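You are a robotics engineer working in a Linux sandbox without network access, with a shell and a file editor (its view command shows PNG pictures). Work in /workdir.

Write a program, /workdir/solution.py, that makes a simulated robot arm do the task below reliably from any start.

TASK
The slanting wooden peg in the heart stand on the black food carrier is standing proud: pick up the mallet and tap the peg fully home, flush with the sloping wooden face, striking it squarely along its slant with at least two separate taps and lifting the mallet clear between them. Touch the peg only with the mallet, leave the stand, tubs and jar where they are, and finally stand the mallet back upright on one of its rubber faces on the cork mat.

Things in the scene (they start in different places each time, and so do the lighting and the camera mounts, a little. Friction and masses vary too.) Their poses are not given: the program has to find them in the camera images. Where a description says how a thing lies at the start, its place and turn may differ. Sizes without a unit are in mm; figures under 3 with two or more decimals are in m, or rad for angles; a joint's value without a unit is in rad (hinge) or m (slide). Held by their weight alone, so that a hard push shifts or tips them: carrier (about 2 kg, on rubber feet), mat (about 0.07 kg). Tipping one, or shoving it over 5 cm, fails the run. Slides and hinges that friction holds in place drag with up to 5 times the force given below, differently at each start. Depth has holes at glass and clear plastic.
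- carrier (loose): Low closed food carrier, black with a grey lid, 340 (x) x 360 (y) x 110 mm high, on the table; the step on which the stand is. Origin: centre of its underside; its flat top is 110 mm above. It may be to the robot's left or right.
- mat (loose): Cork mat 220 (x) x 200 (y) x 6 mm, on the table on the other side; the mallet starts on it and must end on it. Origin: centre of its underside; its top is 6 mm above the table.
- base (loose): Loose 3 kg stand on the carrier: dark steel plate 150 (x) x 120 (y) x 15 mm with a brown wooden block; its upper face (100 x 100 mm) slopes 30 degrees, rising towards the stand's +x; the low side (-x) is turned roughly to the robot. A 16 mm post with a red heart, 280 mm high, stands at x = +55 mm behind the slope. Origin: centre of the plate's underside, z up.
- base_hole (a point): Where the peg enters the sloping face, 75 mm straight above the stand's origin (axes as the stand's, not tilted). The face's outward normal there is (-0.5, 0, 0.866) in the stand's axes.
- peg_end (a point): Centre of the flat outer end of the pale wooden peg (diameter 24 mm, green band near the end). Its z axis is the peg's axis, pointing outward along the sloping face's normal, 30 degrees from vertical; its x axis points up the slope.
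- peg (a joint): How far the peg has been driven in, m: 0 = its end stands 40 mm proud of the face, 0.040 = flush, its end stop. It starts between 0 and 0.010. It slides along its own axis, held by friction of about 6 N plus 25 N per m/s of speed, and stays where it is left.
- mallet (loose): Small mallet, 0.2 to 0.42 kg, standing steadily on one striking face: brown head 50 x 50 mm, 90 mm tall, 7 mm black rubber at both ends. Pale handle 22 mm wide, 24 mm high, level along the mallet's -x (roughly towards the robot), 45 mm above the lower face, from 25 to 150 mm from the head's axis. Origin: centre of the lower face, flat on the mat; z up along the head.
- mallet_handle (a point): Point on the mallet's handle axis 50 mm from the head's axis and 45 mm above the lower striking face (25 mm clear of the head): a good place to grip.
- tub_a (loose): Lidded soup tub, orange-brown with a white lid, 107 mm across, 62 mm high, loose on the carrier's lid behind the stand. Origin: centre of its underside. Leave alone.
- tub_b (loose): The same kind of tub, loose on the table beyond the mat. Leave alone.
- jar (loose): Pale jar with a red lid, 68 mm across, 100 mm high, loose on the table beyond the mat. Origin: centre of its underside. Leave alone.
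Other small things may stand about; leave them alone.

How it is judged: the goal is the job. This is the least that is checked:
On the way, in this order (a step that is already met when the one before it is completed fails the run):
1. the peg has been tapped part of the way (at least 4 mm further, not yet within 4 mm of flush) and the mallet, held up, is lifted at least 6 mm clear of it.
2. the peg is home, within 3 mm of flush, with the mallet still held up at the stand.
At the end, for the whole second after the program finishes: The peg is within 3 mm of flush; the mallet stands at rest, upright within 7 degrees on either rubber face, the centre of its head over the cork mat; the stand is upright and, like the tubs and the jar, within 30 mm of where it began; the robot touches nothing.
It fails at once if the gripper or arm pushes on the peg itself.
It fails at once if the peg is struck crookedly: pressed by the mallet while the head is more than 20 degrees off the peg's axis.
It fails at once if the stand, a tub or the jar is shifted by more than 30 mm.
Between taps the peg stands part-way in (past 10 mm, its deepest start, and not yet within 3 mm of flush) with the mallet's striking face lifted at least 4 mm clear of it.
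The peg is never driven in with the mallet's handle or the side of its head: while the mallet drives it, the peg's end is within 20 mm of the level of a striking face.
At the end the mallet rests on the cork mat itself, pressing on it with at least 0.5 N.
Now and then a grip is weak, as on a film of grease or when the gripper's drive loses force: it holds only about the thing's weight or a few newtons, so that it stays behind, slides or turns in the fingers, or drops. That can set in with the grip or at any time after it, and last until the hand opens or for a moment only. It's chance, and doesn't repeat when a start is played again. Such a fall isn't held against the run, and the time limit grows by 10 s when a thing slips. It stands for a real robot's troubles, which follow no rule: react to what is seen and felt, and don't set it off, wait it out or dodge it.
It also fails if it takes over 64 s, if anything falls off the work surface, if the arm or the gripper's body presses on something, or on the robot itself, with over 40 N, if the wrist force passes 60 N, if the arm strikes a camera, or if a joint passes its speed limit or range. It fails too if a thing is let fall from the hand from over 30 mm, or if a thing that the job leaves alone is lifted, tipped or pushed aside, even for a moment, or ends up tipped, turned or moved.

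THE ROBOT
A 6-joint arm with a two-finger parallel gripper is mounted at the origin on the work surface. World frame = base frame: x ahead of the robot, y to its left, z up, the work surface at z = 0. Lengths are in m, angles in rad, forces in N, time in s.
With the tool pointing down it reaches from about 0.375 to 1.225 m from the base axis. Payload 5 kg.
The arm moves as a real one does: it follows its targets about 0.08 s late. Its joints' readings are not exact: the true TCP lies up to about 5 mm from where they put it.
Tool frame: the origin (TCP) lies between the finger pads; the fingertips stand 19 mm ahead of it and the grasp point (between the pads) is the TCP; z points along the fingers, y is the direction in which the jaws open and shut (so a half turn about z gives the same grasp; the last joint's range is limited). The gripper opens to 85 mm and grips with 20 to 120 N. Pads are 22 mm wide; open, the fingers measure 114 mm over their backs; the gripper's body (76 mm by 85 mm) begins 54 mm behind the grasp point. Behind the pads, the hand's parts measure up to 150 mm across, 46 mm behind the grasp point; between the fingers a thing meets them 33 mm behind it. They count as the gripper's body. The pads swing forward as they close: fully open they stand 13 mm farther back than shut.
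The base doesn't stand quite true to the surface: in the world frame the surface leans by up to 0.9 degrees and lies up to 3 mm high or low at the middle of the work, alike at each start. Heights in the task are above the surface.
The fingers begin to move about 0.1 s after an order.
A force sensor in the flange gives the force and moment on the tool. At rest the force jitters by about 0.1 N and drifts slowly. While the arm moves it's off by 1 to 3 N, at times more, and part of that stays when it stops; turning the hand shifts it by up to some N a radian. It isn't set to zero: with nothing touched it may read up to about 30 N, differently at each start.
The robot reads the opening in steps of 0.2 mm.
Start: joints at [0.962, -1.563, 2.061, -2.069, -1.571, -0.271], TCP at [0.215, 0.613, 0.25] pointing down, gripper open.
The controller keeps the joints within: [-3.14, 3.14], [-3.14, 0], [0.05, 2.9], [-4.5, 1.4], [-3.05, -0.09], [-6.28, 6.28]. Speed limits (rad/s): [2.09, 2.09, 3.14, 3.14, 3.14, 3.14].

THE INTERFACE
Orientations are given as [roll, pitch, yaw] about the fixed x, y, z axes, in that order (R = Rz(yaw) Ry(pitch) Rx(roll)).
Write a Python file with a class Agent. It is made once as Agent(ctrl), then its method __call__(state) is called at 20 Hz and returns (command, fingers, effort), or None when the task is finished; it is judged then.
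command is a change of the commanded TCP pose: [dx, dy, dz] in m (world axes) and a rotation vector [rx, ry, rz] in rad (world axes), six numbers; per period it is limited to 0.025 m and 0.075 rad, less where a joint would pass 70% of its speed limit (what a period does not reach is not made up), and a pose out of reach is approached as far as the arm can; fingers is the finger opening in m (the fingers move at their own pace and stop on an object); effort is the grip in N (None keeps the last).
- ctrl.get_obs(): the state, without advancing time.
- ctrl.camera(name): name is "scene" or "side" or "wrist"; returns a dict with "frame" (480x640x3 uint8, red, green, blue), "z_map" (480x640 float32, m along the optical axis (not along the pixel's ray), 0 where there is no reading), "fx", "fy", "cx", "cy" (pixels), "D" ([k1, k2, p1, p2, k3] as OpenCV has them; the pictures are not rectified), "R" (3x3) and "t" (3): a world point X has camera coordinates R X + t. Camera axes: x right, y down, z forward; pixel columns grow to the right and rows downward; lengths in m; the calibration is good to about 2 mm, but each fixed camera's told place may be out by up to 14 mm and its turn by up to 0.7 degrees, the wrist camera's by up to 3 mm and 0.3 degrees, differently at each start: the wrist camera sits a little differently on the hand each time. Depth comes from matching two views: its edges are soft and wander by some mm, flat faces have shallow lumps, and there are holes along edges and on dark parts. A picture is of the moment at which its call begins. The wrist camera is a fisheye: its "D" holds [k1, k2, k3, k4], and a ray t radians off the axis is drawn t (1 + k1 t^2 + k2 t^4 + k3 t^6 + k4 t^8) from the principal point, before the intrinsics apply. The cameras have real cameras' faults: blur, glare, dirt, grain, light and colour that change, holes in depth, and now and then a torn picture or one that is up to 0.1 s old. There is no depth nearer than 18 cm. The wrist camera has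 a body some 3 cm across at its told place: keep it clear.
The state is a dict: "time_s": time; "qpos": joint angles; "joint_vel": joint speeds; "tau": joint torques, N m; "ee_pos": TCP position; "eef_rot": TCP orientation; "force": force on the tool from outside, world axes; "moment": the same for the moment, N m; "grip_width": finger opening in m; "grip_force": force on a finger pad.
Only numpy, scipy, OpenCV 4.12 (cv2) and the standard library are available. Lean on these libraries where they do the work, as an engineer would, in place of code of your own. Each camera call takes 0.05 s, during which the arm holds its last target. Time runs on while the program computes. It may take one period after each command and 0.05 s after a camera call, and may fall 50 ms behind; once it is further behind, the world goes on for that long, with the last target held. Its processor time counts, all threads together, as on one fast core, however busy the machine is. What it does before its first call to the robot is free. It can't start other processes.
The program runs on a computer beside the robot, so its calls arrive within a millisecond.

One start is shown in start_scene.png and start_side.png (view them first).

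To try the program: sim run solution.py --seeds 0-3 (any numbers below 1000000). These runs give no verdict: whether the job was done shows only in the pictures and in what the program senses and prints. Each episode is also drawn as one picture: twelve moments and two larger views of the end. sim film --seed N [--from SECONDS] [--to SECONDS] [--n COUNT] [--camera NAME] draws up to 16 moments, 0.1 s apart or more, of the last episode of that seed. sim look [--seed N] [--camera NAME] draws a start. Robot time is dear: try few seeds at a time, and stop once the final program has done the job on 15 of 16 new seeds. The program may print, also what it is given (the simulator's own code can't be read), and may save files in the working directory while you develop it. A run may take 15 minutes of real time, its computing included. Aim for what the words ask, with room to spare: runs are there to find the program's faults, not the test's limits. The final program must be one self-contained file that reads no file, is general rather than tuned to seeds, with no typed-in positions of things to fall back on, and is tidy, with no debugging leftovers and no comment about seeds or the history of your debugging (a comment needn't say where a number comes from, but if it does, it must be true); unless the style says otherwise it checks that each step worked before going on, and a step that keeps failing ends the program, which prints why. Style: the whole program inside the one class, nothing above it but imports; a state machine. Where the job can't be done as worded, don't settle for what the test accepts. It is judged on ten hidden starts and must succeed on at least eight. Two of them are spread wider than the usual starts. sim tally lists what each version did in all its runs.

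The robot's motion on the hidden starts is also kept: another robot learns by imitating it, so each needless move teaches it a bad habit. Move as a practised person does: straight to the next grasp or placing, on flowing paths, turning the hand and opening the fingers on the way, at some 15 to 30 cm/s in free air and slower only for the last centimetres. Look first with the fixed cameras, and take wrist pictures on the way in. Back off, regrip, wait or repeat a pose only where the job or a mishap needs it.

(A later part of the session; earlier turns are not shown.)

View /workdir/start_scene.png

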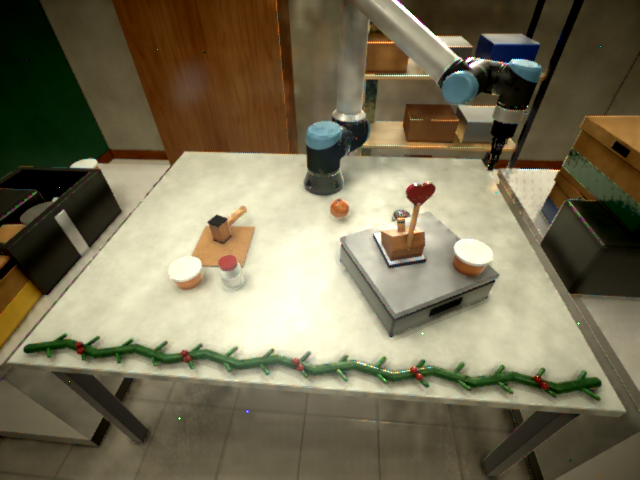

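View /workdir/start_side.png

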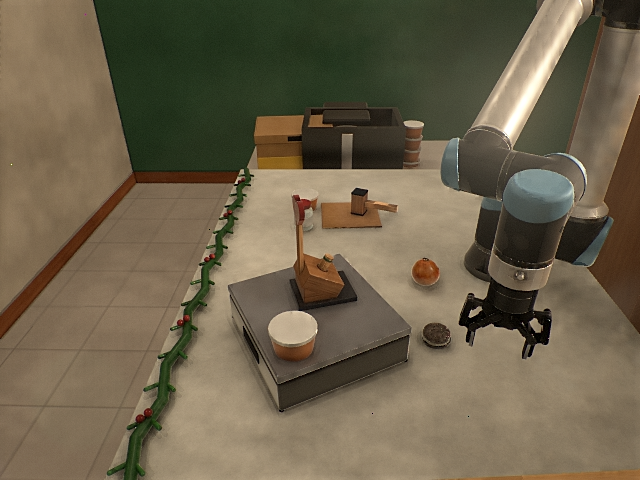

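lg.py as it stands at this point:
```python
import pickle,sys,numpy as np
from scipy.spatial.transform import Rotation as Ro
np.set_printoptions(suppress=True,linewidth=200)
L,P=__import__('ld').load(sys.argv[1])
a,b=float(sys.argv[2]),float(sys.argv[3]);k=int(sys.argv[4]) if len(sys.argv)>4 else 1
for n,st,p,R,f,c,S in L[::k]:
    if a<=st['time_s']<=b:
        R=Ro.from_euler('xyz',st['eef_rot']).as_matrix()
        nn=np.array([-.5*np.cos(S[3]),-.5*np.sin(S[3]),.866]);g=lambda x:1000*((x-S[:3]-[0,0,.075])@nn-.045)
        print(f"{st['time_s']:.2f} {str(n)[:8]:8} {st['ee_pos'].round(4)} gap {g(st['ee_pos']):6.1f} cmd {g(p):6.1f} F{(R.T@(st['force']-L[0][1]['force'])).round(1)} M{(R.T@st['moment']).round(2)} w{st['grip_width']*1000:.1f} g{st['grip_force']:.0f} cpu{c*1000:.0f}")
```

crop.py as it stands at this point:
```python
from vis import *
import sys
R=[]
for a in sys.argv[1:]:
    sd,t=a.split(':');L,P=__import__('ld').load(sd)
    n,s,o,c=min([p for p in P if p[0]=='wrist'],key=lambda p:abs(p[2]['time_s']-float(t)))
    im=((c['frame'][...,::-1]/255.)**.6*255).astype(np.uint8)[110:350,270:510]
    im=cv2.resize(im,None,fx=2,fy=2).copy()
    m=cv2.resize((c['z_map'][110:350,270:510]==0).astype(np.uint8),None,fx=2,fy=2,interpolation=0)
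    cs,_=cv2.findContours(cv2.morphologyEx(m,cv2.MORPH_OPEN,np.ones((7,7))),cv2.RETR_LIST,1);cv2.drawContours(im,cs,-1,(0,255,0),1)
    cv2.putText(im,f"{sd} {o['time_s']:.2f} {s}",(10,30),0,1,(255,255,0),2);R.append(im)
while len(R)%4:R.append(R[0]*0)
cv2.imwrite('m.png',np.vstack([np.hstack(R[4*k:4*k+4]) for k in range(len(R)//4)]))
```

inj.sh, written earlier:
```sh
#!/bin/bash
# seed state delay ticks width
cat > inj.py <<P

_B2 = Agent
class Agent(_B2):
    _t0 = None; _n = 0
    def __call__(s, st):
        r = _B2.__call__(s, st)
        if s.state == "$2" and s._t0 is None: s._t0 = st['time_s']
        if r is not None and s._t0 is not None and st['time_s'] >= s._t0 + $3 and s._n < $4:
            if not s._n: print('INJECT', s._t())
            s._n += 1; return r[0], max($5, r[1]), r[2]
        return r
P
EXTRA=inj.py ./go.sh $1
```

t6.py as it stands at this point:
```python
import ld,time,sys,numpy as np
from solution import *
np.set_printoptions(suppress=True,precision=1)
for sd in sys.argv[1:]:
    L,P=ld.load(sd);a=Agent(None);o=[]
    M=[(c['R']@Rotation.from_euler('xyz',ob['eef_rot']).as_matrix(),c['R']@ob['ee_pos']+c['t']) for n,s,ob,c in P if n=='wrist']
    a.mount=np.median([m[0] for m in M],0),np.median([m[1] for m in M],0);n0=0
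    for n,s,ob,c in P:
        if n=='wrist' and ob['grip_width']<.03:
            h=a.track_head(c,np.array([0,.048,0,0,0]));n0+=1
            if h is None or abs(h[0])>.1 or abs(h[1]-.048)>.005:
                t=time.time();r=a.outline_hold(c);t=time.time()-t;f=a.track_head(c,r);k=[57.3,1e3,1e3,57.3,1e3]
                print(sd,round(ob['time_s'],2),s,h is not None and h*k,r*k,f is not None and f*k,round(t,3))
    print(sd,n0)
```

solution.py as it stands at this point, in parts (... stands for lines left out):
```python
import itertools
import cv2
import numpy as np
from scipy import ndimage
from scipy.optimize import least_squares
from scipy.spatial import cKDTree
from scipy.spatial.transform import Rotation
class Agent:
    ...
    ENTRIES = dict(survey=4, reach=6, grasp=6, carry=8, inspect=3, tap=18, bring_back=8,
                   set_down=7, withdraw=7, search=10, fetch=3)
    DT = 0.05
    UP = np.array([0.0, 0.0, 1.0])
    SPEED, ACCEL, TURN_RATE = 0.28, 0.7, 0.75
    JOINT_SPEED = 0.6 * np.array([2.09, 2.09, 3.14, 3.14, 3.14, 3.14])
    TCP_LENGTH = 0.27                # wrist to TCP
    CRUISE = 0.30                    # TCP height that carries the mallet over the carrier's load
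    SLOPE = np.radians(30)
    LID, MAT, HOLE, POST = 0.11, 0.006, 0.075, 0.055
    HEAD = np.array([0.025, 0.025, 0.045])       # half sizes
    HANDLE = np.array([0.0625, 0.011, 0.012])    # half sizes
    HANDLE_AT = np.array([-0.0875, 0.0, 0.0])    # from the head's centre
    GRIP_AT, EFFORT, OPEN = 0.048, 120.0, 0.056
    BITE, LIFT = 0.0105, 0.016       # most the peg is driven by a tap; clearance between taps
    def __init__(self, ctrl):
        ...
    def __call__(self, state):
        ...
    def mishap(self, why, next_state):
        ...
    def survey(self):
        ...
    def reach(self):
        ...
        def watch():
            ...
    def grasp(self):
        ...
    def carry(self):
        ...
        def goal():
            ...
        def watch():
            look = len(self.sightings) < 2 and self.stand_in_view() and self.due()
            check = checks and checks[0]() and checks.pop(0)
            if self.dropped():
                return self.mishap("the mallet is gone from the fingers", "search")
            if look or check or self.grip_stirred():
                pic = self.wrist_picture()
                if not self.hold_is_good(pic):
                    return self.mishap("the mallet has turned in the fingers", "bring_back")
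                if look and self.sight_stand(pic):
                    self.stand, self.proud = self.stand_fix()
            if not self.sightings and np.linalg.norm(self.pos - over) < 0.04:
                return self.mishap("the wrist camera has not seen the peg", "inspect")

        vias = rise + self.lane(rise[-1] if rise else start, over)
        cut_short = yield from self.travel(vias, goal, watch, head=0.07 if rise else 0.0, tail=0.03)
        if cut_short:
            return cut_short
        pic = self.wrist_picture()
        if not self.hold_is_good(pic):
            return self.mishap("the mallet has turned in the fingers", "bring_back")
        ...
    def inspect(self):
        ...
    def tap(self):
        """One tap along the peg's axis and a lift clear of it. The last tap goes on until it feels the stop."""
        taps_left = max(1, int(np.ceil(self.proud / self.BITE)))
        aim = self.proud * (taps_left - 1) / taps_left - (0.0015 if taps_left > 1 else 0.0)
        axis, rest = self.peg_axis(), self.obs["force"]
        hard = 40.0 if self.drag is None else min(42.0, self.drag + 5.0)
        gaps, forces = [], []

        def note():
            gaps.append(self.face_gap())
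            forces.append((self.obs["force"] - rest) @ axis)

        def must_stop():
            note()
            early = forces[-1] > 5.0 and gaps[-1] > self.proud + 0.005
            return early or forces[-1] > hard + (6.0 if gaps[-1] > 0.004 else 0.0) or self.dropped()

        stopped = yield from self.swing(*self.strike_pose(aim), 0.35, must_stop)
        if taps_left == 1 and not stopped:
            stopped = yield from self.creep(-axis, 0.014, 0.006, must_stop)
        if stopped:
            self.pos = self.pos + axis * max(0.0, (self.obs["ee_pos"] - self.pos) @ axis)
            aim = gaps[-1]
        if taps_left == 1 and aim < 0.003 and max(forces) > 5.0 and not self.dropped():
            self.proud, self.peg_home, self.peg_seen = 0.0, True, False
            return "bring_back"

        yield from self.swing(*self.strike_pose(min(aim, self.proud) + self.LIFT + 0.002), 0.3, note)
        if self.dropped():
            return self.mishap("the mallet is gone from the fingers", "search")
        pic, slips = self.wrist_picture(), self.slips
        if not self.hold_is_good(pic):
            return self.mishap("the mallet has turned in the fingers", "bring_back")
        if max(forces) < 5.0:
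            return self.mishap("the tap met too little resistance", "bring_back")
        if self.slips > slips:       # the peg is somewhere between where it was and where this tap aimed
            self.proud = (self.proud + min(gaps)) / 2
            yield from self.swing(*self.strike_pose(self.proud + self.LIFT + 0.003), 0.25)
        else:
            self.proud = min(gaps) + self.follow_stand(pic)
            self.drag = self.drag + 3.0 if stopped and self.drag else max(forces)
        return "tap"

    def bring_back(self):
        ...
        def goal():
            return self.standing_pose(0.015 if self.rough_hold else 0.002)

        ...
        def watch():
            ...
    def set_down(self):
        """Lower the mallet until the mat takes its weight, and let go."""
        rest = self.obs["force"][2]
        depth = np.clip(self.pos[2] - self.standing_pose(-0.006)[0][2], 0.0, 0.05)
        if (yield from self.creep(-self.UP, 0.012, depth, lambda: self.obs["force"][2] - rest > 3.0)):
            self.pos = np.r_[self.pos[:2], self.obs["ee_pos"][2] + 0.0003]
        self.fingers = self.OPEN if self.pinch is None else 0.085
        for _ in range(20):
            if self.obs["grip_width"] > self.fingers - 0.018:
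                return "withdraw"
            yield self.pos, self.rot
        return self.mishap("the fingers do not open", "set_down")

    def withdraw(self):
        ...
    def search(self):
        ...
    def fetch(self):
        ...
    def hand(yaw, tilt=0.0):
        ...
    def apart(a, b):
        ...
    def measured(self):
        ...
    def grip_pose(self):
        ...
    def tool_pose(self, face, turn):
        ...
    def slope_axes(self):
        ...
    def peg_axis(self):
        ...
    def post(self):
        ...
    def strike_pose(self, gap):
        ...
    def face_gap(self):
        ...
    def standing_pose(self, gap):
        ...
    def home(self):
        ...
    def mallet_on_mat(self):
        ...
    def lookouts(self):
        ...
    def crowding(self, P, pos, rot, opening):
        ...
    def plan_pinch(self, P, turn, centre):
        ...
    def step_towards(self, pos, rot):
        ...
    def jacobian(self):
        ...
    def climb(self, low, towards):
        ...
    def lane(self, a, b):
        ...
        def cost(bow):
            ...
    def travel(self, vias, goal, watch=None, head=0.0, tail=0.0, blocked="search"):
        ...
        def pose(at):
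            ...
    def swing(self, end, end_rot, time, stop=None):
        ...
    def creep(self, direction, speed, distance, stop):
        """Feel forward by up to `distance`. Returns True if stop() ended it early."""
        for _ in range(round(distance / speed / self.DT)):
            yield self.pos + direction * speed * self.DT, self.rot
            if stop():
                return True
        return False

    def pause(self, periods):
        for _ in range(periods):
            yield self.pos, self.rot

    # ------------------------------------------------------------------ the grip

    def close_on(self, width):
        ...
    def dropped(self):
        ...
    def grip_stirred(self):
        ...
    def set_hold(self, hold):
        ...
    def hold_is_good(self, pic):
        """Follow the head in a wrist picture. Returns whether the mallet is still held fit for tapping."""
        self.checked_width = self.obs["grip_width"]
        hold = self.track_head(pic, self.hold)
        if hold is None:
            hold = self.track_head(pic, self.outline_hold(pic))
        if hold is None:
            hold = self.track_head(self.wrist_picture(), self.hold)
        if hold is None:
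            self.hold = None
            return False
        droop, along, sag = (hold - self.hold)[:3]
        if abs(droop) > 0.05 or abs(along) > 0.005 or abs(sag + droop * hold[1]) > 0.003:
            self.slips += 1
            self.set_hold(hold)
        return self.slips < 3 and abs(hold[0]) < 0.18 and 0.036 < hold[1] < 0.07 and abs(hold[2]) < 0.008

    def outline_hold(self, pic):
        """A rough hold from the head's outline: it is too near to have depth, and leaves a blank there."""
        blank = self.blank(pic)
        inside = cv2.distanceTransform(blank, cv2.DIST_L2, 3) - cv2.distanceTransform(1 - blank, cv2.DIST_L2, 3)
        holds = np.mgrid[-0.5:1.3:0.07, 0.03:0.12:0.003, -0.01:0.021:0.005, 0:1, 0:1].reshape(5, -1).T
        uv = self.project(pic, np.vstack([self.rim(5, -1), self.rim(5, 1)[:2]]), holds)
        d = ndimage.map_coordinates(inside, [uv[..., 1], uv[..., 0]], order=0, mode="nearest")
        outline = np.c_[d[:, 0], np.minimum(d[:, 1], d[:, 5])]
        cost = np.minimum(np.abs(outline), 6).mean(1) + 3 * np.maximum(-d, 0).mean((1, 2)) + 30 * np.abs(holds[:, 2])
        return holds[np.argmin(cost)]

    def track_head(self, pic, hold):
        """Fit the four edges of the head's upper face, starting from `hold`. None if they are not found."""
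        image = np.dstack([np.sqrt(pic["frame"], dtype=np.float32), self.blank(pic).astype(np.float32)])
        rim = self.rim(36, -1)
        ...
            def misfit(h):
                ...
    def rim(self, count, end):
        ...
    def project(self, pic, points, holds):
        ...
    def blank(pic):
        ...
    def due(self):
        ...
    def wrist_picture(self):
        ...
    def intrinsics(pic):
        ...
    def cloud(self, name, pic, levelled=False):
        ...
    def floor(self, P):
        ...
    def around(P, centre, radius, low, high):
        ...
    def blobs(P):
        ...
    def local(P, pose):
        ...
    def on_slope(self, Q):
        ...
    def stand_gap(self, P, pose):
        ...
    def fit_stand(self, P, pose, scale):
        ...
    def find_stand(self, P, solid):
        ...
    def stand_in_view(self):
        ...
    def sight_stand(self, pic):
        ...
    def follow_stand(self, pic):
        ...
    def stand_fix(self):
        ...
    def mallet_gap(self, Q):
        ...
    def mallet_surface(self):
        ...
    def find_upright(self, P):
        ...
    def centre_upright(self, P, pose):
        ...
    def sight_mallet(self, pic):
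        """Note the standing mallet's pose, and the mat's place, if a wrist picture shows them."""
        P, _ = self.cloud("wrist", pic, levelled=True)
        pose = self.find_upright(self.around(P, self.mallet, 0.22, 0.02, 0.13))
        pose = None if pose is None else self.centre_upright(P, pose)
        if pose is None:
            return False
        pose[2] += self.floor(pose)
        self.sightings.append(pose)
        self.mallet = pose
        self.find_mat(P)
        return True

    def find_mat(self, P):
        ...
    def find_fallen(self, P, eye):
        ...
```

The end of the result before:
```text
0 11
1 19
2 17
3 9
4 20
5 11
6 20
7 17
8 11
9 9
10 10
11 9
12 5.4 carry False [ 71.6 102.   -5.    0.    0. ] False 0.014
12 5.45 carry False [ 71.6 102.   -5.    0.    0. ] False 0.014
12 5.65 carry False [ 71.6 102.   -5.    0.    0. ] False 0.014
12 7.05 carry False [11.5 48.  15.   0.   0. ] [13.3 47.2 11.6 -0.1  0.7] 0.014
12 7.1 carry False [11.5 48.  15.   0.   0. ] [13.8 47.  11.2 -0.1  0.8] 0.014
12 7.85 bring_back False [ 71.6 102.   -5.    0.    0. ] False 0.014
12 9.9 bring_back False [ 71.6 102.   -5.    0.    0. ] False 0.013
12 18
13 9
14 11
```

```bash
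cd /workdir; python3 - <<'E'
s=open('solution.py').read()
def rep(a,b):
    global s
    assert s.count(a)==1,(s.count(a),a)
    s=s.replace(a,b)
rep('''            hold = self.track_head(pic, self.outline_hold(pic))
''','''            hold = self.find_head(pic)[0]
''')
rep('''    def outline_hold(self, pic):
        """A rough hold from the head's outline: it is too near to have depth, and leaves a blank there."""''','''    def find_head(self, pic):
        """Find the head afresh from its outline: it is too near to have depth, and leaves a blank there.

        Returns the hold that the edges confirm (or None) and the outline's own, rough guess.
        """''')
rep('''        holds = np.mgrid[-0.5:1.3:0.07, 0.03:0.12:0.003, -0.01:0.021:0.005, 0:1, 0:1].reshape(5, -1).T
''','''        holds = np.mgrid[-0.5:1.3:0.06, 0.03:0.12:0.002, -0.01:0.021:0.005, 0:1, 0:1].reshape(5, -1).T
''')
rep('''        cost = np.minimum(np.abs(outline), 6).mean(1) + 3 * np.maximum(-d, 0).mean((1, 2)) + 30 * np.abs(holds[:, 2])
        return holds[np.argmin(cost)]
''','''        cost = np.minimum(np.abs(outline), 6).mean(1) + 3 * np.maximum(-d, 0).mean((1, 2))
        cost += 30 * np.abs(holds[:, 2]) + 30 * np.abs(holds[:, 1] - self.GRIP_AT)
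        ranked = holds[np.argsort(cost)]
        guesses = ranked[np.sort(np.unique(ranked[:, 0] // 0.15, return_index=True)[1])[:4]]    # unlike in droop
        fits = (self.track_head(pic, guess) for guess in guesses)
        return next((fit for fit in fits if fit is not None), None), guesses[0]
''')
rep('''                pic = self.wrist_picture()
                rough = self.outline_hold(pic)
                fine = self.track_head(pic, rough)
''','''                fine, rough = self.find_head(self.wrist_picture())
''')
open('solution.py','w').write(s)
E
sed -i 's/r=a.outline_hold(c);t=time.time()-t;f=a.track_head(c,r)/f,r=a.find_head(c);t=time.time()-t/' t6.py; OMP_NUM_THREADS=1 python3 t6.py 12
./inj.sh 13 tap 0.6 2 0.0222; ./inj.sh 10 carry 2.6 6 0.03; ./inj.sh 11 carry 0.6 4 0.0212;  ./inj.sh 9 bring_back 1.0 6 0.03
```

```text
12 5.4 carry False [16. 46. 10.  0.  0.] [15.4 46.6 10.6  0.2  0.5] 0.04
12 5.45 carry False [16. 46. 10.  0.  0.] [15.5 46.6 10.6  0.3  0.6] 0.032
12 5.65 carry False [16. 46. 10.  0.  0.] [15.6 46.6 10.4  0.3  0.5] 0.033
12 7.05 carry False [16. 46. 10.  0.  0.] [14.7 46.5 10.3 -0.   0.6] 0.033
12 7.1 carry False [16. 46. 10.  0.  0.] [14.7 46.5 10.3 -0.   0.6] 0.033
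12 7.85 bring_back False [16. 46. 10.  0.  0.] [15.2 46.7 10.3  0.2  0.4] 0.033
12 9.9 bring_back False [16. 46. 10.  0.  0.] [16.1 46.3 10.1  0.2  0.5] 0.034
12 18
seed 13: stopped at 11.38 s: the force at the wrist passed 60 N (11.38 s, 0.07 s of it while the program computed)
  peaks (forces smoothed over 0.04 s; joint_speed as a share of its limit): {'wrist_N': 60.43, 'joint_speed': 0.47}
  printed:
    1.68 mallet True [0.4815, 0.3145, 0.0052, -0.4919] mat [0.4604, 0.3061, 0.0057]
    1.93 mallet True [0.4811, 0.3141, 0.0052, -0.494] mat [0.4654, 0.3011, 0.0054]
    5.38 stand [0.5815, -0.176, 0.1077, 0.0903, 0.0379]
    5.62 stand [0.5813, -0.1755, 0.107, 0.091, 0.039]
    INJECT 7.67
    8.28 hold None
    8.28 hold [4.0, 36.6, 12.4, 0.2, 1.5]
    8.3 s, tap: the mallet has turned in the fingers; next: bring_back.
    10.72 hold [4.6, 36.2, 13.0, 0.4, 1.6]
seed 13 drawn, picture: /workdir/pics/film_34_13.png
1 run
seed 10: ran (41.61 s, 1.21 s of it while the program computed)
  peaks (forces smoothed over 0.04 s; joint_speed as a share of its limit): {'wrist_N': 19.06, 'joint_speed': 0.45}
  printed:
    3.55 mallet True [0.4861, -0.3784, 0.0013, -0.2648] mat [0.4602, -0.3349, 0.0021]
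    3.80 mallet True [0.4867, -0.3786, 0.0016, -0.2542] mat [0.4652, -0.3299, 0.0024]
    5.50 hold [4.5, 48.3, 3.3, -0.3, -0.9]
    5.70 hold [6.8, 47.3, 2.4, 0.0, -1.1]
    7.20 hold [6.2, 47.7, 2.8, -0.1, -0.9]
    7.20 stand [0.6229, 0.2061, 0.1064, -0.0401, 0.0333]
    7.45 hold [6.2, 47.7, 2.8, -0.1, -0.9]
    7.45 stand [0.623, 0.2058, 0.1063, -0.0386, 0.0336]
    INJECT 7.90
    8.05 hold [6.5, 45.1, 5.9, -0.1, -1.1]
    8.30 hold None
    8.30 hold None
    8.30 hold None
    8.30 hold None
    8.30 hold None
    8.30 hold None
    8.3 s, carry: the mallet has turned in the fingers; next: bring_back.
    8.7 s, bring_back: the mallet is gone from the fingers; next: search.
    11.55 fallen None
    12.61 fallen None
    13.97 fallen (array([89., -0., 90.]), array([ 0.358, -0.096,  0.025]))
    27.66 mallet True [0.4879, -0.3262, 0.0021, 0.1598] mat [0.4652, -0.3399, 0.0026]
    27.91 mallet True [0.4883, -0.3254, 0.0021, 0.1673] mat [0.4602, -0.3349, 0.0026]
    29.36 hold [2.9, 48.0, 1.4, -0.2, -1.0]
    29.56 hold [3.8, 47.4, 0.8, -0.3, -0.9]
    30.96 hold [3.7, 47.4, 0.9, -0.0, -1.1]
    30.96 stand [0.6227, 0.2053, 0.1061, -0.0168, 0.0336]
    31.21 hold [3.6, 47.5, 1.0, -0.2, -1.0]
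    31.21 stand [0.6218, 0.2058, 0.1056, -0.0284, 0.0331]
    32.01 hold [3.9, 47.3, 0.6, 0.0, -1.3]
    32.61 hold [3.7, 47.5, 0.6, -0.2, -1.0]
    33.31 hold [3.6, 47.5, 0.7, -0.3, -0.9]
    34.01 hold [3.7, 47.5, 0.6, -0.3, -1.0]
    34.71 hold [3.8, 47.3, 0.4, -0.2, -1.0]
    36.36 hold [3.9, 47.3, 0.8, -0.1, -1.0]
    36.36 stand False
    36.61 hold [3.7, 47.4, 1.0, -0.0, -1.1]
    36.61 stand [0.6254, 0.2052, 0.1056, -0.0227, 0.0012]
    38.11 hold [3.7, 47.4, 0.9, -0.2, -1.0]
    40.26 mallet True [0.4899, -0.3305, 0.002, 0.1549] mat [0.4652, -0.3399, 0.0026]
    END 40.26 peg_home True drag 11.0 {'survey': 1, 'reach': 2, 'grasp': 2, 'carry': 2, 'tap': 4, 'bring_back': 3, 'set_down': 2, 'withdraw': 2, 'search': 1, 'fetch': 1}
seed 10 drawn, picture: /workdir/pics/film_35_10.png
1 run
seed 11: ran (17.05 s)
  peaks (forces smoothed over 0.04 s; joint_speed as a share of its limit): {'wrist_N': 17.31, 'joint_speed': 0.52}
  printed:
    3.05 mallet False [0.4316, -0.1898, 0.006, 0.6856] mat [0.4316, -0.1898, 0.006]
    3.30 mallet True [0.4296, -0.1764, 0.0036, 0.6269] mat [0.4466, -0.1548, 0.0041]
    3.55 mallet True [0.429, -0.1765, 0.0034, 0.6371] mat [0.4416, -0.1498, 0.004]
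    INJECT 5.50
    6.55 stand [0.5939, 0.2768, 0.1062, -0.3618, 0.0386]
    6.80 stand [0.5931, 0.2772, 0.106, -0.3641, 0.0387]
    12.25 stand [0.5967, 0.2766, 0.1059, -0.362, 0.001]
    15.70 mallet True [0.4667, -0.1318, 0.0032, 0.6988] mat [0.4366, -0.1548, 0.0041]
    END 15.70 peg_home True drag 12.6 {'survey': 1, 'reach': 1, 'grasp': 1, 'carry': 1, 'tap': 4, 'bring_back': 1, 'set_down': 1, 'withdraw': 1}
seed 11 drawn, picture: /workdir/pics/film_36_11.png
1 run
seed 9: ran (26.67 s, 0.42 s of it while the program computed)
  peaks (forces smoothed over 0.04 s; joint_speed as a share of its limit): {'wrist_N': 18.47, 'joint_speed': 0.56}
  printed:
    1.70 mallet True [0.5448, 0.2985, 0.006, -0.4764] mat [0.5594, 0.2806, 0.0065]
    1.95 mallet True [0.5452, 0.2974, 0.0057, -0.4841] mat [0.5644, 0.2756, 0.0063]
    5.55 stand [0.4689, -0.2972, 0.109, -0.0428, 0.0386]
    5.80 stand [0.47, -0.297, 0.1087, -0.0291, 0.0383]
    INJECT 10.95
    11.10 hold [1.2, 44.3, 4.2, -1.0, 1.9]
    11.35 hold None
    11.35 hold None
    11.35 hold None
    11.35 hold None
    11.35 hold None
    11.35 hold None
    11.3 s, bring_back: the mallet has swung in the fingers; next: bring_back.
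    11.7 s, bring_back: the mallet is gone from the fingers; next: search.
    13.35 fallen (array([-170.,    0.,    1.]), array([0.594, 0.12 , 0.044]))
    15.62 mallet False [0.5944, 0.1203, -0.0014, -2.9651] mat [0.5694, 0.2706, 0.0053]
    15.88 mallet False [0.5944, 0.1203, -0.0014, -2.9651] mat [0.5694, 0.2706, 0.0053]
    16.12 mallet False [0.5944, 0.1203, -0.0014, -2.9651] mat [0.5694, 0.2706, 0.0053]
    16.38 mallet False [0.5944, 0.1203, -0.0014, -2.9651] mat [0.5694, 0.2706, 0.0053]
    16.62 mallet False [0.5944, 0.1203, -0.0014, -2.9651] mat [0.5694, 0.2706, 0.0053]
    16.88 mallet False [0.5944, 0.1203, -0.0014, -2.9651] mat [0.5694, 0.2706, 0.0053]
    17.12 mallet False [0.5944, 0.1203, -0.0014, -2.9651] mat [0.5694, 0.2706, 0.0053]
    17.38 mallet False [0.5944, 0.1203, -0.0014, -2.9651] mat [0.5694, 0.2706, 0.0053]
    17.62 mallet False [0.5944, 0.1203, -0.0014, -2.9651] mat [0.5694, 0.2706, 0.0053]
    25.32 mallet True [0.5989, 0.254, 0.0052, -0.4702] mat [0.5544, 0.2856, 0.0061]
    END 25.32 peg_home True drag 10.8 {'survey': 1, 'reach': 2, 'grasp': 2, 'carry': 1, 'tap': 4, 'bring_back': 3, 'set_down': 1, 'withdraw': 1, 'search': 1}
seed 9 drawn, picture: /workdir/pics/film_37_9.png
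1 run
```

```bash
cd /workdir; python3 lg.py 13 7.6 8.4; python3 lg.py 13 10.6 11.5; python3 lg.py 10 4.95 6.0;  python3 lg.py 10 28.9 29.8; python3 crop.py 13:7.2 13:8.28 13:10.7 10:5.5; sim film --seed 13 --from 10.6 --to 11.4 --n 8 --camera side
```

View /workdir/m.png

```text
7.62 tap      [ 0.5052 -0.1825  0.2241] gap   31.0 cmd   41.3 F[-2.  -2.7  4. ] M[ 0.04 -1.6   0.59] w20.4 g117 cpu0
7.67 tap      [ 0.5032 -0.1826  0.2273] gap   34.7 cmd   44.6 F[-1.3 -3.2  3.7] M[ 0.03 -1.56  0.6 ] w20.4 g117 cpu0
7.72 tap      [ 0.5012 -0.1828  0.2311] gap   39.1 cmd   45.8 F[-0.5 -3.4  2.7] M[ 0.03 -1.53  0.6 ] w20.4 g117 cpu0
7.78 tap      [ 0.4995 -0.1831  0.2344] gap   43.1 cmd   44.7 F[ 0.2 -2.6  1.9] M[ 0.03 -1.51  0.59] w20.4 g117 cpu23
7.88 tap      [ 0.4984 -0.1834  0.237 ] gap   45.9 cmd   40.8 F[-1.4 -2.6  2.2] M[-0.11 -1.48  0.62] w22.2 g1 cpu0
7.92 tap      [ 0.4988 -0.1833  0.236 ] gap   44.9 cmd   35.2 F[-4.  -3.1 -2.9] M[ 0.07 -2.2   0.59] w22.2 g1 cpu0
7.97 tap      [ 0.5004 -0.1834  0.2339] gap   42.2 cmd   42.6 F[ -3.2  -3.7 -11.9] M[ 0.54 -1.44  0.51] w19.2 g119 cpu0
8.03 tap      [ 0.5026 -0.1833  0.2305] gap   38.2 cmd   43.5 F[-0.8 -3.6 -8. ] M[ 0.47 -0.78  0.53] w19.2 g119 cpu0
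8.07 tap      [ 0.5034 -0.1831  0.2288] gap   36.3 cmd   44.7 F[ 0.3 -2.6 -7.5] M[ 0.12 -0.31  0.61] w19.2 g119 cpu0
8.12 tap      [ 0.5033 -0.1831  0.229 ] gap   36.5 cmd   46.0 F[ 2.2 -2.5 -1.6] M[ 0.   -0.12  0.62] w19.2 g118 cpu0
8.18 tap      [ 0.5027 -0.183   0.2295] gap   37.2 cmd   46.9 F[-1.4 -2.8  3.5] M[ 0.03 -1.55  0.59] w19.2 g118 cpu0
8.22 tap      [ 0.5019 -0.1829  0.2302] gap   38.2 cmd   47.2 F[-1.4 -2.8  3.1] M[ 0.04 -1.56  0.59] w19.2 g118 cpu0
8.28 bring_ba [ 0.5014 -0.1829  0.231 ] gap   39.2 cmd   48.9 F[-1.6 -3.2  2.8] M[ 0.03 -1.54  0.59] w19.2 g118 cpu49
8.38 bring_ba [ 0.501  -0.183   0.2318] gap   40.1 cmd   52.4 F[-1.3 -3.2  4.2] M[ 0.02 -1.54  0.6 ] w19.2 g118 cpu0
10.62 bring_ba [0.4652 0.2862 0.1721] gap  -15.1 cmd  -31.1 F[ 3.5 -4.4  2. ] M[ 0.13 -0.51  0.56] w19.2 g118 cpu0
10.68 bring_ba [0.4647 0.2927 0.1608] gap  -24.9 cmd  -40.5 F[ 1.4 -5.4  1.4] M[ 0.14 -0.52  0.56] w19.2 g118 cpu0
10.72 bring_ba [0.4642 0.2979 0.1496] gap  -34.6 cmd  -49.5 F[ 1.5 -6.4  2.6] M[ 0.15 -0.53  0.57] w19.2 g118 cpu14
10.82 bring_ba [0.4632 0.3029 0.1338] gap  -47.9 cmd  -58.0 F[ 2.  -4.7  0.4] M[-0.07 -0.51  0.57] w19.2 g118 cpu0
10.88 bring_ba [0.4637 0.3046 0.1272] gap  -54.0 cmd  -65.9 F[ 2.5 -5.2  0.1] M[ 0.12 -0.41  0.56] w19.2 g118 cpu0
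10.93 bring_ba [0.4638 0.3055 0.1182] gap  -61.9 cmd  -73.1 F[ 1.5 -5.1  0.6] M[ 0.09 -0.47  0.56] w19.2 g118 cpu0
10.97 bring_ba [0.4636 0.3058 0.1089] gap  -69.9 cmd  -79.7 F[ 1.6 -4.6  3.2] M[ 0.02 -0.47  0.57] w19.2 g118 cpu0
11.03 bring_ba [0.4635 0.3058 0.1001] gap  -77.4 cmd  -85.6 F[ 1.  -5.9  3.8] M[ 0.01 -0.46  0.56] w19.2 g118 cpu0
11.07 bring_ba [0.4634 0.3058 0.0922] gap  -84.2 cmd  -90.8 F[ 0.9 -5.2  2.5] M[ 0.   -0.45  0.56] w19.2 g118 cpu0
11.12 bring_ba [0.4634 0.3057 0.0851] gap  -90.4 cmd  -95.3 F[ 2.2 -4.4  2.9] M[ 0.02 -0.45  0.57] w19.2 g118 cpu0
11.18 bring_ba [0.4635 0.3057 0.0788] gap  -95.8 cmd  -99.2 F[ 3.8 -4.6  3.3] M[ 0.01 -0.44  0.56] w19.2 g118 cpu0
11.22 bring_ba [0.4634 0.3057 0.0732] gap -100.7 cmd -102.3 F[ 3.  -5.6  3.3] M[ 0.01 -0.45  0.57] w19.2 g118 cpu0
11.28 bring_ba [0.4634 0.3057 0.0684] gap -104.8 cmd -104.8 F[ 2.8 -5.3  2.1] M[ 0.02 -0.44  0.57] w19.2 g118 cpu0
11.32 bring_ba [0.4634 0.3057 0.0645] gap -108.2 cmd -106.3 F[ 2.6 -5.1  2.9] M[ 0.02 -0.45  0.56] w19.2 g118 cpu0
11.38 set_down [0.4643 0.306  0.0624] gap -110.4 cmd -106.8 F[-12.8  12.9 -86.9] M[-5.14 -4.39  0.66] w19.2 g130 cpu0
4.95 grasp    [ 0.4401 -0.3663  0.0472] gap  -87.4 cmd  -88.0 F[ 2.5 -3.   1. ] M[-0.52 -0.2   0.34] w56.0 g0 cpu0
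5.00 grasp    [ 0.4401 -0.3663  0.0465] gap  -88.0 cmd  -88.0 F[ 1.8 -2.8  0.2] M[-0.51 -0.2   0.34] w56.0 g0 cpu0
5.05 grasp    [ 0.4401 -0.3664  0.0464] gap  -88.1 cmd  -88.0 F[ 2.2 -2.6  0.2] M[-0.53 -0.2   0.33] w50.1 g0 cpu0
5.10 grasp    [ 0.4402 -0.3664  0.0465] gap  -88.1 cmd  -88.0 F[ 2.  -2.6  0.2] M[-0.53 -0.19  0.34] w42.7 g0 cpu0
5.15 grasp    [ 0.4402 -0.3665  0.0465] gap  -88.1 cmd  -88.0 F[ 1.9 -2.5  0.2] M[-0.52 -0.21  0.34] w35.3 g0 cpu0
5.20 grasp    [ 0.4402 -0.3665  0.0466] gap  -88.1 cmd  -88.0 F[ 1.9 -2.8  0. ] M[-0.53 -0.19  0.34] w27.8 g0 cpu0
5.25 grasp    [ 0.4402 -0.3666  0.0466] gap  -88.0 cmd  -88.0 F[ 0.2 -6.7 -9.4] M[ 0.53 -0.47  0.08] w21.0 g79 cpu0
5.30 carry    [ 0.4403 -0.3667  0.0468] gap  -87.9 cmd  -86.6 F[ 1.  -4.1 -6. ] M[-0.05 -0.42  0.24] w20.5 g116 cpu1
5.35 carry    [ 0.4403 -0.3666  0.0469] gap  -87.8 cmd  -83.5 F[ 3.3 -2.3  1.2] M[-0.58  0.07  0.34] w20.5 g117 cpu0
5.40 carry    [ 0.4401 -0.3663  0.0478] gap  -86.9 cmd  -79.0 F[ 2.6 -2.8  4.3] M[-0.5  -0.34  0.33] w20.5 g117 cpu0
5.45 carry    [ 0.44   -0.3662  0.0504] gap  -84.6 cmd  -73.0 F[ 2.4 -2.5  4.5] M[-0.52 -0.31  0.35] w20.5 g117 cpu0
5.50 carry    [ 0.4399 -0.3661  0.0549] gap  -80.7 cmd  -65.4 F[ 2.9 -3.   3.7] M[-0.53 -0.18  0.3 ] w20.7 g89 cpu20
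5.60 carry    [ 0.4402 -0.3665  0.0641] gap  -72.9 cmd  -56.3 F[ 2.  -2.6  5. ] M[-0.59 -0.28  0.34] w20.4 g117 cpu1
5.65 carry    [ 0.4399 -0.3661  0.0698] gap  -67.8 cmd  -45.7 F[ 2.  -3.4  5.3] M[-0.48 -0.35  0.34] w20.4 g117 cpu0
5.70 carry    [ 0.4398 -0.366   0.0789] gap  -59.9 cmd  -33.7 F[ 2.4 -2.8  4.1] M[-0.51 -0.31  0.34] w20.4 g117 cpu16
5.80 carry    [ 0.4404 -0.3667  0.0958] gap  -45.5 cmd  -21.9 F[ 2.3 -1.4  7.1] M[-0.67 -0.25  0.35] w20.4 g117 cpu0
5.85 carry    [ 0.4399 -0.3656  0.1046] gap  -37.6 cmd  -10.7 F[ 3.1 -1.2  5.8] M[-0.63 -0.36  0.34] w20.4 g117 cpu0
5.90 carry    [ 0.4402 -0.3637  0.1173] gap  -26.8 cmd   -0.0 F[ 1.4 -2.   2.9] M[-0.75 -0.26  0.35] w20.4 g117 cpu0
5.95 carry    [ 0.4409 -0.3601  0.1307] gap  -15.4 cmd   10.0 F[ 2.4 -1.8  2.8] M[-0.72 -0.24  0.34] w20.4 g117 cpu1
6.00 carry    [ 0.4417 -0.3547  0.1436] gap   -4.4 cmd   19.5 F[ 0.8 -2.8  0.8] M[-0.68 -0.24  0.34] w20.4 g117 cpu1
28.91 grasp    [ 0.4408 -0.3334  0.046 ] gap  -81.9 cmd  -81.0 F[ 1.9 -1.3 -0.1] M[-0.49 -0.3   0.15] w50.1 g0 cpu1
28.96 grasp    [ 0.4408 -0.3334  0.046 ] gap  -81.8 cmd  -81.0 F[ 1.8 -1.5 -0.1] M[-0.48 -0.3   0.16] w42.7 g0 cpu0
29.01 grasp    [ 0.4409 -0.3334  0.0461] gap  -81.8 cmd  -81.0 F[ 1.9 -1.5  0. ] M[-0.48 -0.3   0.16] w35.3 g0 cpu0
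29.06 grasp    [ 0.4409 -0.3334  0.0461] gap  -81.8 cmd  -81.0 F[ 1.8 -1.5  0.2] M[-0.48 -0.31  0.15] w27.8 g0 cpu1
29.11 grasp    [ 0.4409 -0.3335  0.0462] gap  -81.8 cmd  -81.0 F[ 0.7 -6.  -9.1] M[ 0.78 -0.52 -0.12] w21.0 g80 cpu0
29.16 carry    [ 0.441  -0.3336  0.0463] gap  -81.7 cmd  -79.5 F[ 1.1 -3.4 -6.5] M[ 0.21 -0.39  0.02] w20.5 g116 cpu0
29.21 carry    [ 0.441  -0.3335  0.0464] gap  -81.6 cmd  -76.5 F[ 2.9 -1.1  0.4] M[-0.49  0.05  0.16] w20.5 g117 cpu0
29.26 carry    [ 0.4408 -0.3333  0.0474] gap  -80.6 cmd  -71.9 F[ 1.5 -1.9  4. ] M[-0.47 -0.43  0.14] w20.5 g117 cpu1
29.31 carry    [ 0.4406 -0.3331  0.05  ] gap  -78.3 cmd  -65.9 F[ 1.  -1.8  3.7] M[-0.48 -0.36  0.16] w20.5 g116 cpu0
29.36 carry    [ 0.4406 -0.3331  0.0544] gap  -74.4 cmd  -58.3 F[ 1.6 -1.8  3.7] M[-0.46 -0.41  0.15] w20.4 g117 cpu20
29.46 carry    [ 0.4409 -0.3335  0.0636] gap  -66.6 cmd  -49.3 F[ 2.8 -1.1  6. ] M[-0.55 -0.41  0.15] w20.4 g117 cpu1
29.51 carry    [ 0.4405 -0.3331  0.0693] gap  -61.5 cmd  -38.7 F[ 2.7 -2.8  4.7] M[-0.43 -0.45  0.14] w20.4 g117 cpu0
29.56 carry    [ 0.4405 -0.333   0.0784] gap  -53.6 cmd  -26.6 F[ 2.  -2.1  4.3] M[-0.46 -0.41  0.16] w20.4 g117 cpu19
29.66 carry    [ 0.4411 -0.3337  0.0953] gap  -39.3 cmd  -14.8 F[ 0.9 -1.2  7.1] M[-0.63 -0.42  0.16] w20.4 g117 cpu0
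29.71 carry    [ 0.4406 -0.3326  0.1042] gap  -31.4 cmd   -3.5 F[ 0.4 -0.5  6.9] M[-0.56 -0.5   0.16] w20.4 g117 cpu1
29.76 carry    [ 0.4409 -0.3308  0.1168] gap  -20.5 cmd    7.2 F[-0.4  1.   2.5] M[-0.68 -0.46  0.15] w20.4 g117 cpu0
picture: /workdir/pics/part_2_13.png
```

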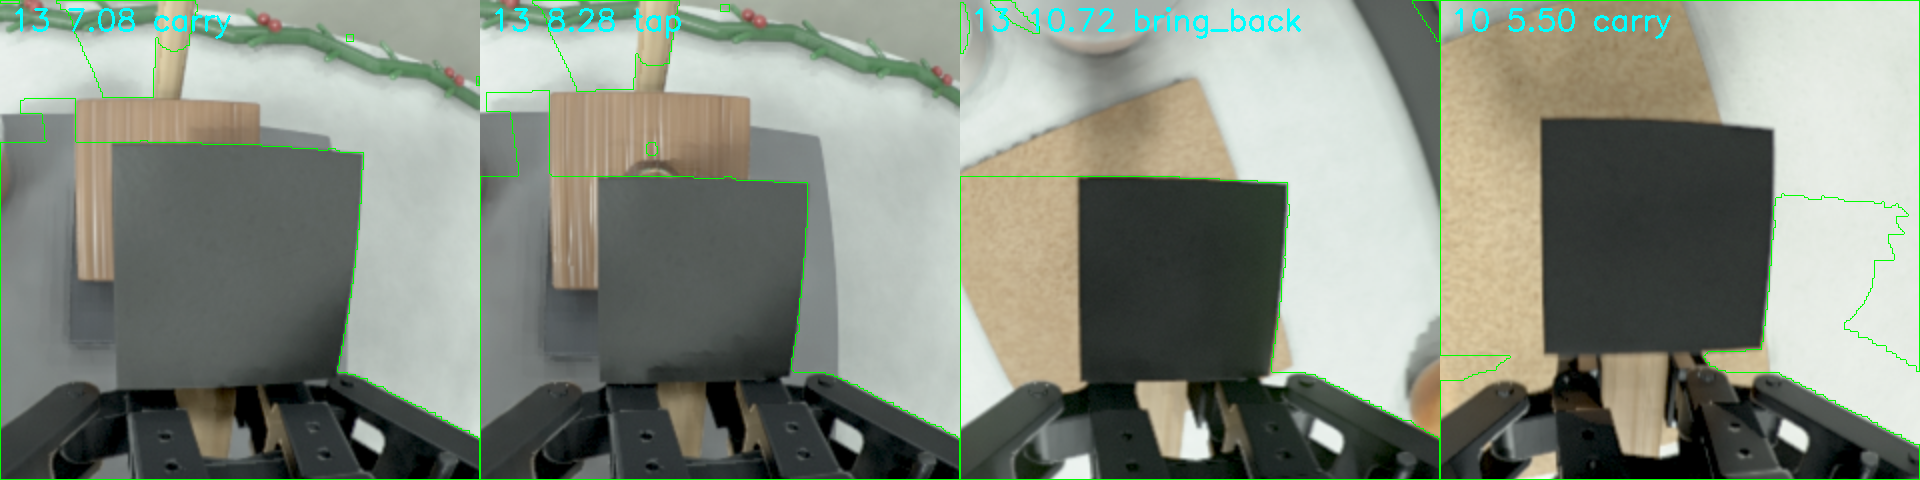

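```bash
cd /workdir; python3 - <<'E'
s=open('solution.py').read()
def rep(a,b):
    global s
    assert s.count(a)==1,(s.count(a),a)
    s=s.replace(a,b)
rep('''            self.pos = self.pos + axis * max(0.0, (self.obs["ee_pos"] - self.pos) @ axis)
            aim = gaps[-1]
''','''            aim = gaps[-1]
            yield from self.ease_off(axis)
''')
rep('''            self.pos = np.r_[self.pos[:2], self.obs["ee_pos"][2] + 0.0003]
''','''            yield from self.ease_off(self.UP)
''')
rep('''    def pause(self, periods):''','''    def ease_off(self, direction):
        """On meeting something, take back the part of the move that the arm has not yet made."""
        yield self.pos + direction * max(0.0, (self.obs["ee_pos"] - self.pos) @ direction + 0.0003), self.rot

    def pause(self, periods):''')
rep('''        if abs(droop) > 0.05 or abs(along) > 0.005 or abs(sag + droop * hold[1]) > 0.003:
            self.slips += 1
            self.set_hold(hold)
''','''        change = max(abs(droop) / 0.05, abs(along) / 0.005, abs(sag + droop * hold[1]) / 0.003)
        self.slips += change > 1.0
        if change > 0.5:
            self.set_hold(hold)
''')
rep("0.015 if self.rough_hold else 0.002","0.015 if self.rough_hold else 0.003")
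rep('''        pose = self.find_upright(self.around(P, self.mallet, 0.22, 0.02, 0.13))
''','''        if self.sightings:
            pose = self.mallet - [0, 0, self.floor(self.mallet), 0]
        else:
            pose = self.find_upright(self.around(P, self.mallet, 0.22, 0.02, 0.13))
''')
open('solution.py','w').write(s)
E
sed -i "s/if r is None or abs(r\[0\]) > .045.*: print/if r is not None and (abs(r[0]-h[0]) > .035 or abs(r[2]-h[2]+.048*(r[0]-h[0])) > .002 or abs(r[0])>.15): print/" wrap.py; grep -n "self.pos *=\|self.pos, self.rot =" solution.py
./inj.sh 13 tap 0.6 2 0.0222; ./inj.sh 15 carry 0.0 10 0.024; ./inj.sh 16 carry 0.8 8 0.0218; ./inj.sh 17 tap 1.1 12 0.03
```

```text
47:        self.obs = self.pos = self.rot = None
61:            self.pos, self.rot = self.measured()
295:        self.pos, self.rot = self.measured()
447:        self.pos, self.rot = self.pos + step[:3], Rotation.from_rotvec(step[3:]) * self.rot
seed 13: ran (25.85 s)
  peaks (forces smoothed over 0.04 s; joint_speed as a share of its limit): {'wrist_N': 14.61, 'joint_speed': 0.48}
  printed:
    1.60 mallet True [0.4816, 0.3144, 0.0054, -0.493] mat [0.4604, 0.3061, 0.0057]
    1.85 mallet True [0.4804, 0.3141, 0.005, -0.4949] mat [0.4654, 0.3011, 0.0054]
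    5.30 stand [0.5816, -0.1756, 0.1077, 0.0886, 0.0392]
    5.55 stand [0.5819, -0.1756, 0.1072, 0.0984, 0.0391]
    INJECT 7.60
    8.25 hold [4.0, 36.7, 11.5, 0.2, 1.7]
    8.2 s, tap: the mallet has turned in the fingers; next: bring_back.
    12.85 mallet True [0.4934, 0.2861, 0.0049, -0.4789] mat [0.4504, 0.3061, 0.0054]
    13.10 mallet True [0.4935, 0.2865, 0.0049, -0.4772] mat [0.4554, 0.3011, 0.0053]
    15.85 stand [0.5827, -0.1762, 0.1078, 0.1021, 0.0246]
    16.10 stand [0.5832, -0.1754, 0.1073, 0.0918, 0.0239]
    20.80 stand [0.587, -0.1747, 0.1068, 0.0901, 0.0008]
    24.50 mallet True [0.4813, 0.2867, 0.0049, -0.4615] mat [0.4504, 0.3061, 0.0053]
    END 24.50 peg_home True drag 11.5 {'survey': 1, 'reach': 2, 'grasp': 2, 'carry': 2, 'tap': 5, 'bring_back': 2, 'set_down': 2, 'withdraw': 2}
seed 13 drawn, picture: /workdir/pics/film_38_13.png
1 run
seed 15: ran (22.81 s, 0.36 s of it while the program computed)
  peaks (forces smoothed over 0.04 s; joint_speed as a share of its limit): {'wrist_N': 18.69, 'joint_speed': 0.5}
  printed:
    3.40 mallet True [0.5016, -0.2933, 0.003, 0.19] mat [0.4495, -0.3074, 0.0038]
    3.65 mallet True [0.5028, -0.294, 0.0032, 0.1829] mat [0.4445, -0.3024, 0.0042]
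    INJECT 5.15
    5.30 hold [1.3, 48.2, 1.2, 1.9, -1.6]
    5.55 hold [-0.2, 47.9, 31.0, 1.9, -1.7]
    5.5 s, carry: the mallet has turned in the fingers; next: bring_back.
    5.70 hold [55.2, 46.9, 4.8, 0.6, -0.9]
    6.0 s, bring_back: the mallet has swung in the fingers; next: bring_back.
    6.2 s, bring_back: the mallet is gone from the fingers; next: search.
    7.20 fallen (array([ 8., -0.,  1.]), array([ 0.504, -0.294,  0.051]))
    7.66 mallet True [0.5026, -0.2932, 0.0037, 0.1447] mat [0.4445, -0.3024, 0.0046]
    11.26 stand [0.5794, 0.3043, 0.1084, -0.6633, 0.0318]
    11.51 stand [0.5793, 0.3038, 0.1086, -0.6561, 0.0319]
    17.11 stand False
    17.36 stand [0.5819, 0.3029, 0.1084, -0.6859, 0.0009]
    21.46 mallet True [0.4753, -0.2942, 0.0042, 0.2461] mat [0.4495, -0.2974, 0.0046]
    END 21.46 peg_home True drag 11.8 {'survey': 1, 'reach': 2, 'grasp': 2, 'carry': 2, 'tap': 4, 'bring_back': 3, 'set_down': 1, 'withdraw': 1, 'search': 1}
seed 15 drawn, picture: /workdir/pics/film_39_15.png
1 run
seed 16: ran (16.5 s, 0.05 s of it while the program computed)
  peaks (forces smoothed over 0.04 s; joint_speed as a share of its limit): {'wrist_N': 17.27, 'joint_speed': 0.4}
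  printed:
    1.80 mallet True [0.5952, 0.2897, 0.0034, 0.7893] mat [0.5889, 0.2896, 0.0037]
    2.05 mallet True [0.5952, 0.2895, 0.0036, 0.7839] mat [0.5939, 0.2946, 0.0035]
    INJECT 4.40
    5.65 stand [0.494, -0.3782, 0.1059, -0.3498, 0.0337]
    5.90 stand [0.4952, -0.3778, 0.1059, -0.3527, 0.0345]
    11.05 stand [0.4993, -0.3785, 0.1059, -0.3415, 0.001]
    15.15 mallet True [0.6179, 0.3161, 0.0041, 0.7207] mat [0.5889, 0.2896, 0.0042]
    END 15.15 peg_home True drag 12.6 {'survey': 1, 'reach': 1, 'grasp': 1, 'carry': 1, 'tap': 4, 'bring_back': 1, 'set_down': 1, 'withdraw': 1}
seed 16 drawn, picture: /workdir/pics/film_40_16.png
1 run
seed 17: stopped at 40.68 s: the program stopped with an error, or used up its computing time (40.68 s, 5.78 s of it while the program computed)
  peaks (forces smoothed over 0.04 s; joint_speed as a share of its limit): {'wrist_N': 9.87, 'joint_speed': 0.45}
  printed:
    Traceback (most recent call last):
      File "/workdir/dev.py", line 975, in __call__
        r = _B2.__call__(s, st)
      File "/workdir/dev.py", line 967, in __call__
        _pk.dump(('L', (s.state, st, s.pos, s.rot.as_matrix(), s.fingers, _tm.process_time() - t, s.stand)), s._f); s._f.flush()
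                                                                                                                    ~~~~~~~~~~^^
    OSError: [Errno 27] File too large
    3.47 mallet True [0.5313, -0.3105, 0.0037, -0.3499] mat [0.5496, -0.2959, 0.0037]
    3.72 mallet True [0.5322, -0.3109, 0.0038, -0.3465] mat [0.5446, -0.2909, 0.0038]
    6.57 stand [0.5843, 0.1619, 0.108, -0.4581, 0.0318]
    6.82 stand [0.5836, 0.1612, 0.1082, -0.4503, 0.0312]
    INJECT 9.62
    9.92 hold [-2.1, 41.8, 14.5, 0.2, -1.4]
    9.9 s, tap: the mallet has turned in the fingers; next: bring_back.
    10.4 s, bring_back: the mallet has swung in the fingers; next: bring_back.
    10.8 s, bring_back: the mallet is gone from the fingers; next: search.
    12.47 fallen None
    13.50 fallen None
    15.02 fallen None
    17.32 fallen None
    20.25 fallen None
    20.2 s, search: the mallet is nowhere to be seen; next: search.
    20.99 fallen None
    22.01 fallen None
    23.56 fallen None
    25.93 fallen None
    28.88 fallen None
    28.9 s, search: the mallet is nowhere to be seen; next: search.
    29.61 fallen None
    30.62 fallen None
    32.12 fallen None
    34.48 fallen None
    37.39 fallen None
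    37.4 s, search: the mallet is nowhere to be seen; next: search.
    38.08 fallen None
    39.10 fallen None
    Traceback (most recent call last):
      File "/workdir/dev.py", line 964, in __call__
        try: r = _Base.__call__(s, st)
                 ~~~~~~~~~~~~~~^^^^^^^
      File "/workdir/dev.py", line 70, in __call__
        return self.step_towards(*next(self.action)), self.fingers, self.EFFORT
                                  ~~~~^^^^^^^^^^^^^
      File "/workdir/dev.py", line 301, in search
        pic = self.wrist_picture()
      File "/workdir/dev.py", line 679, in wrist_picture
        return self.ctrl.camera("wrist")
               ~~~~~~~~~~~~~~~~^^^^^^^^^
      File "/workdir/dev.py", line 949, in camera
        o = ctrl.get_obs(); p = ctrl.camera(n); _pk.dump(('P', (n, s.state, o, p)), s._f); return p
                                                ~~~~~~~~^^^^^^^^^^^^^^^^^^^^^^^^^^^^^^^^^
    OSError: [Errno 27] File too large
    
    Exception ignored in: <_io.BufferedWriter name='data/last.pkl'>
    OSError: [Errno 27] File too large
seed 17 drawn, picture: /workdir/pics/film_41_17.png
1 run
```

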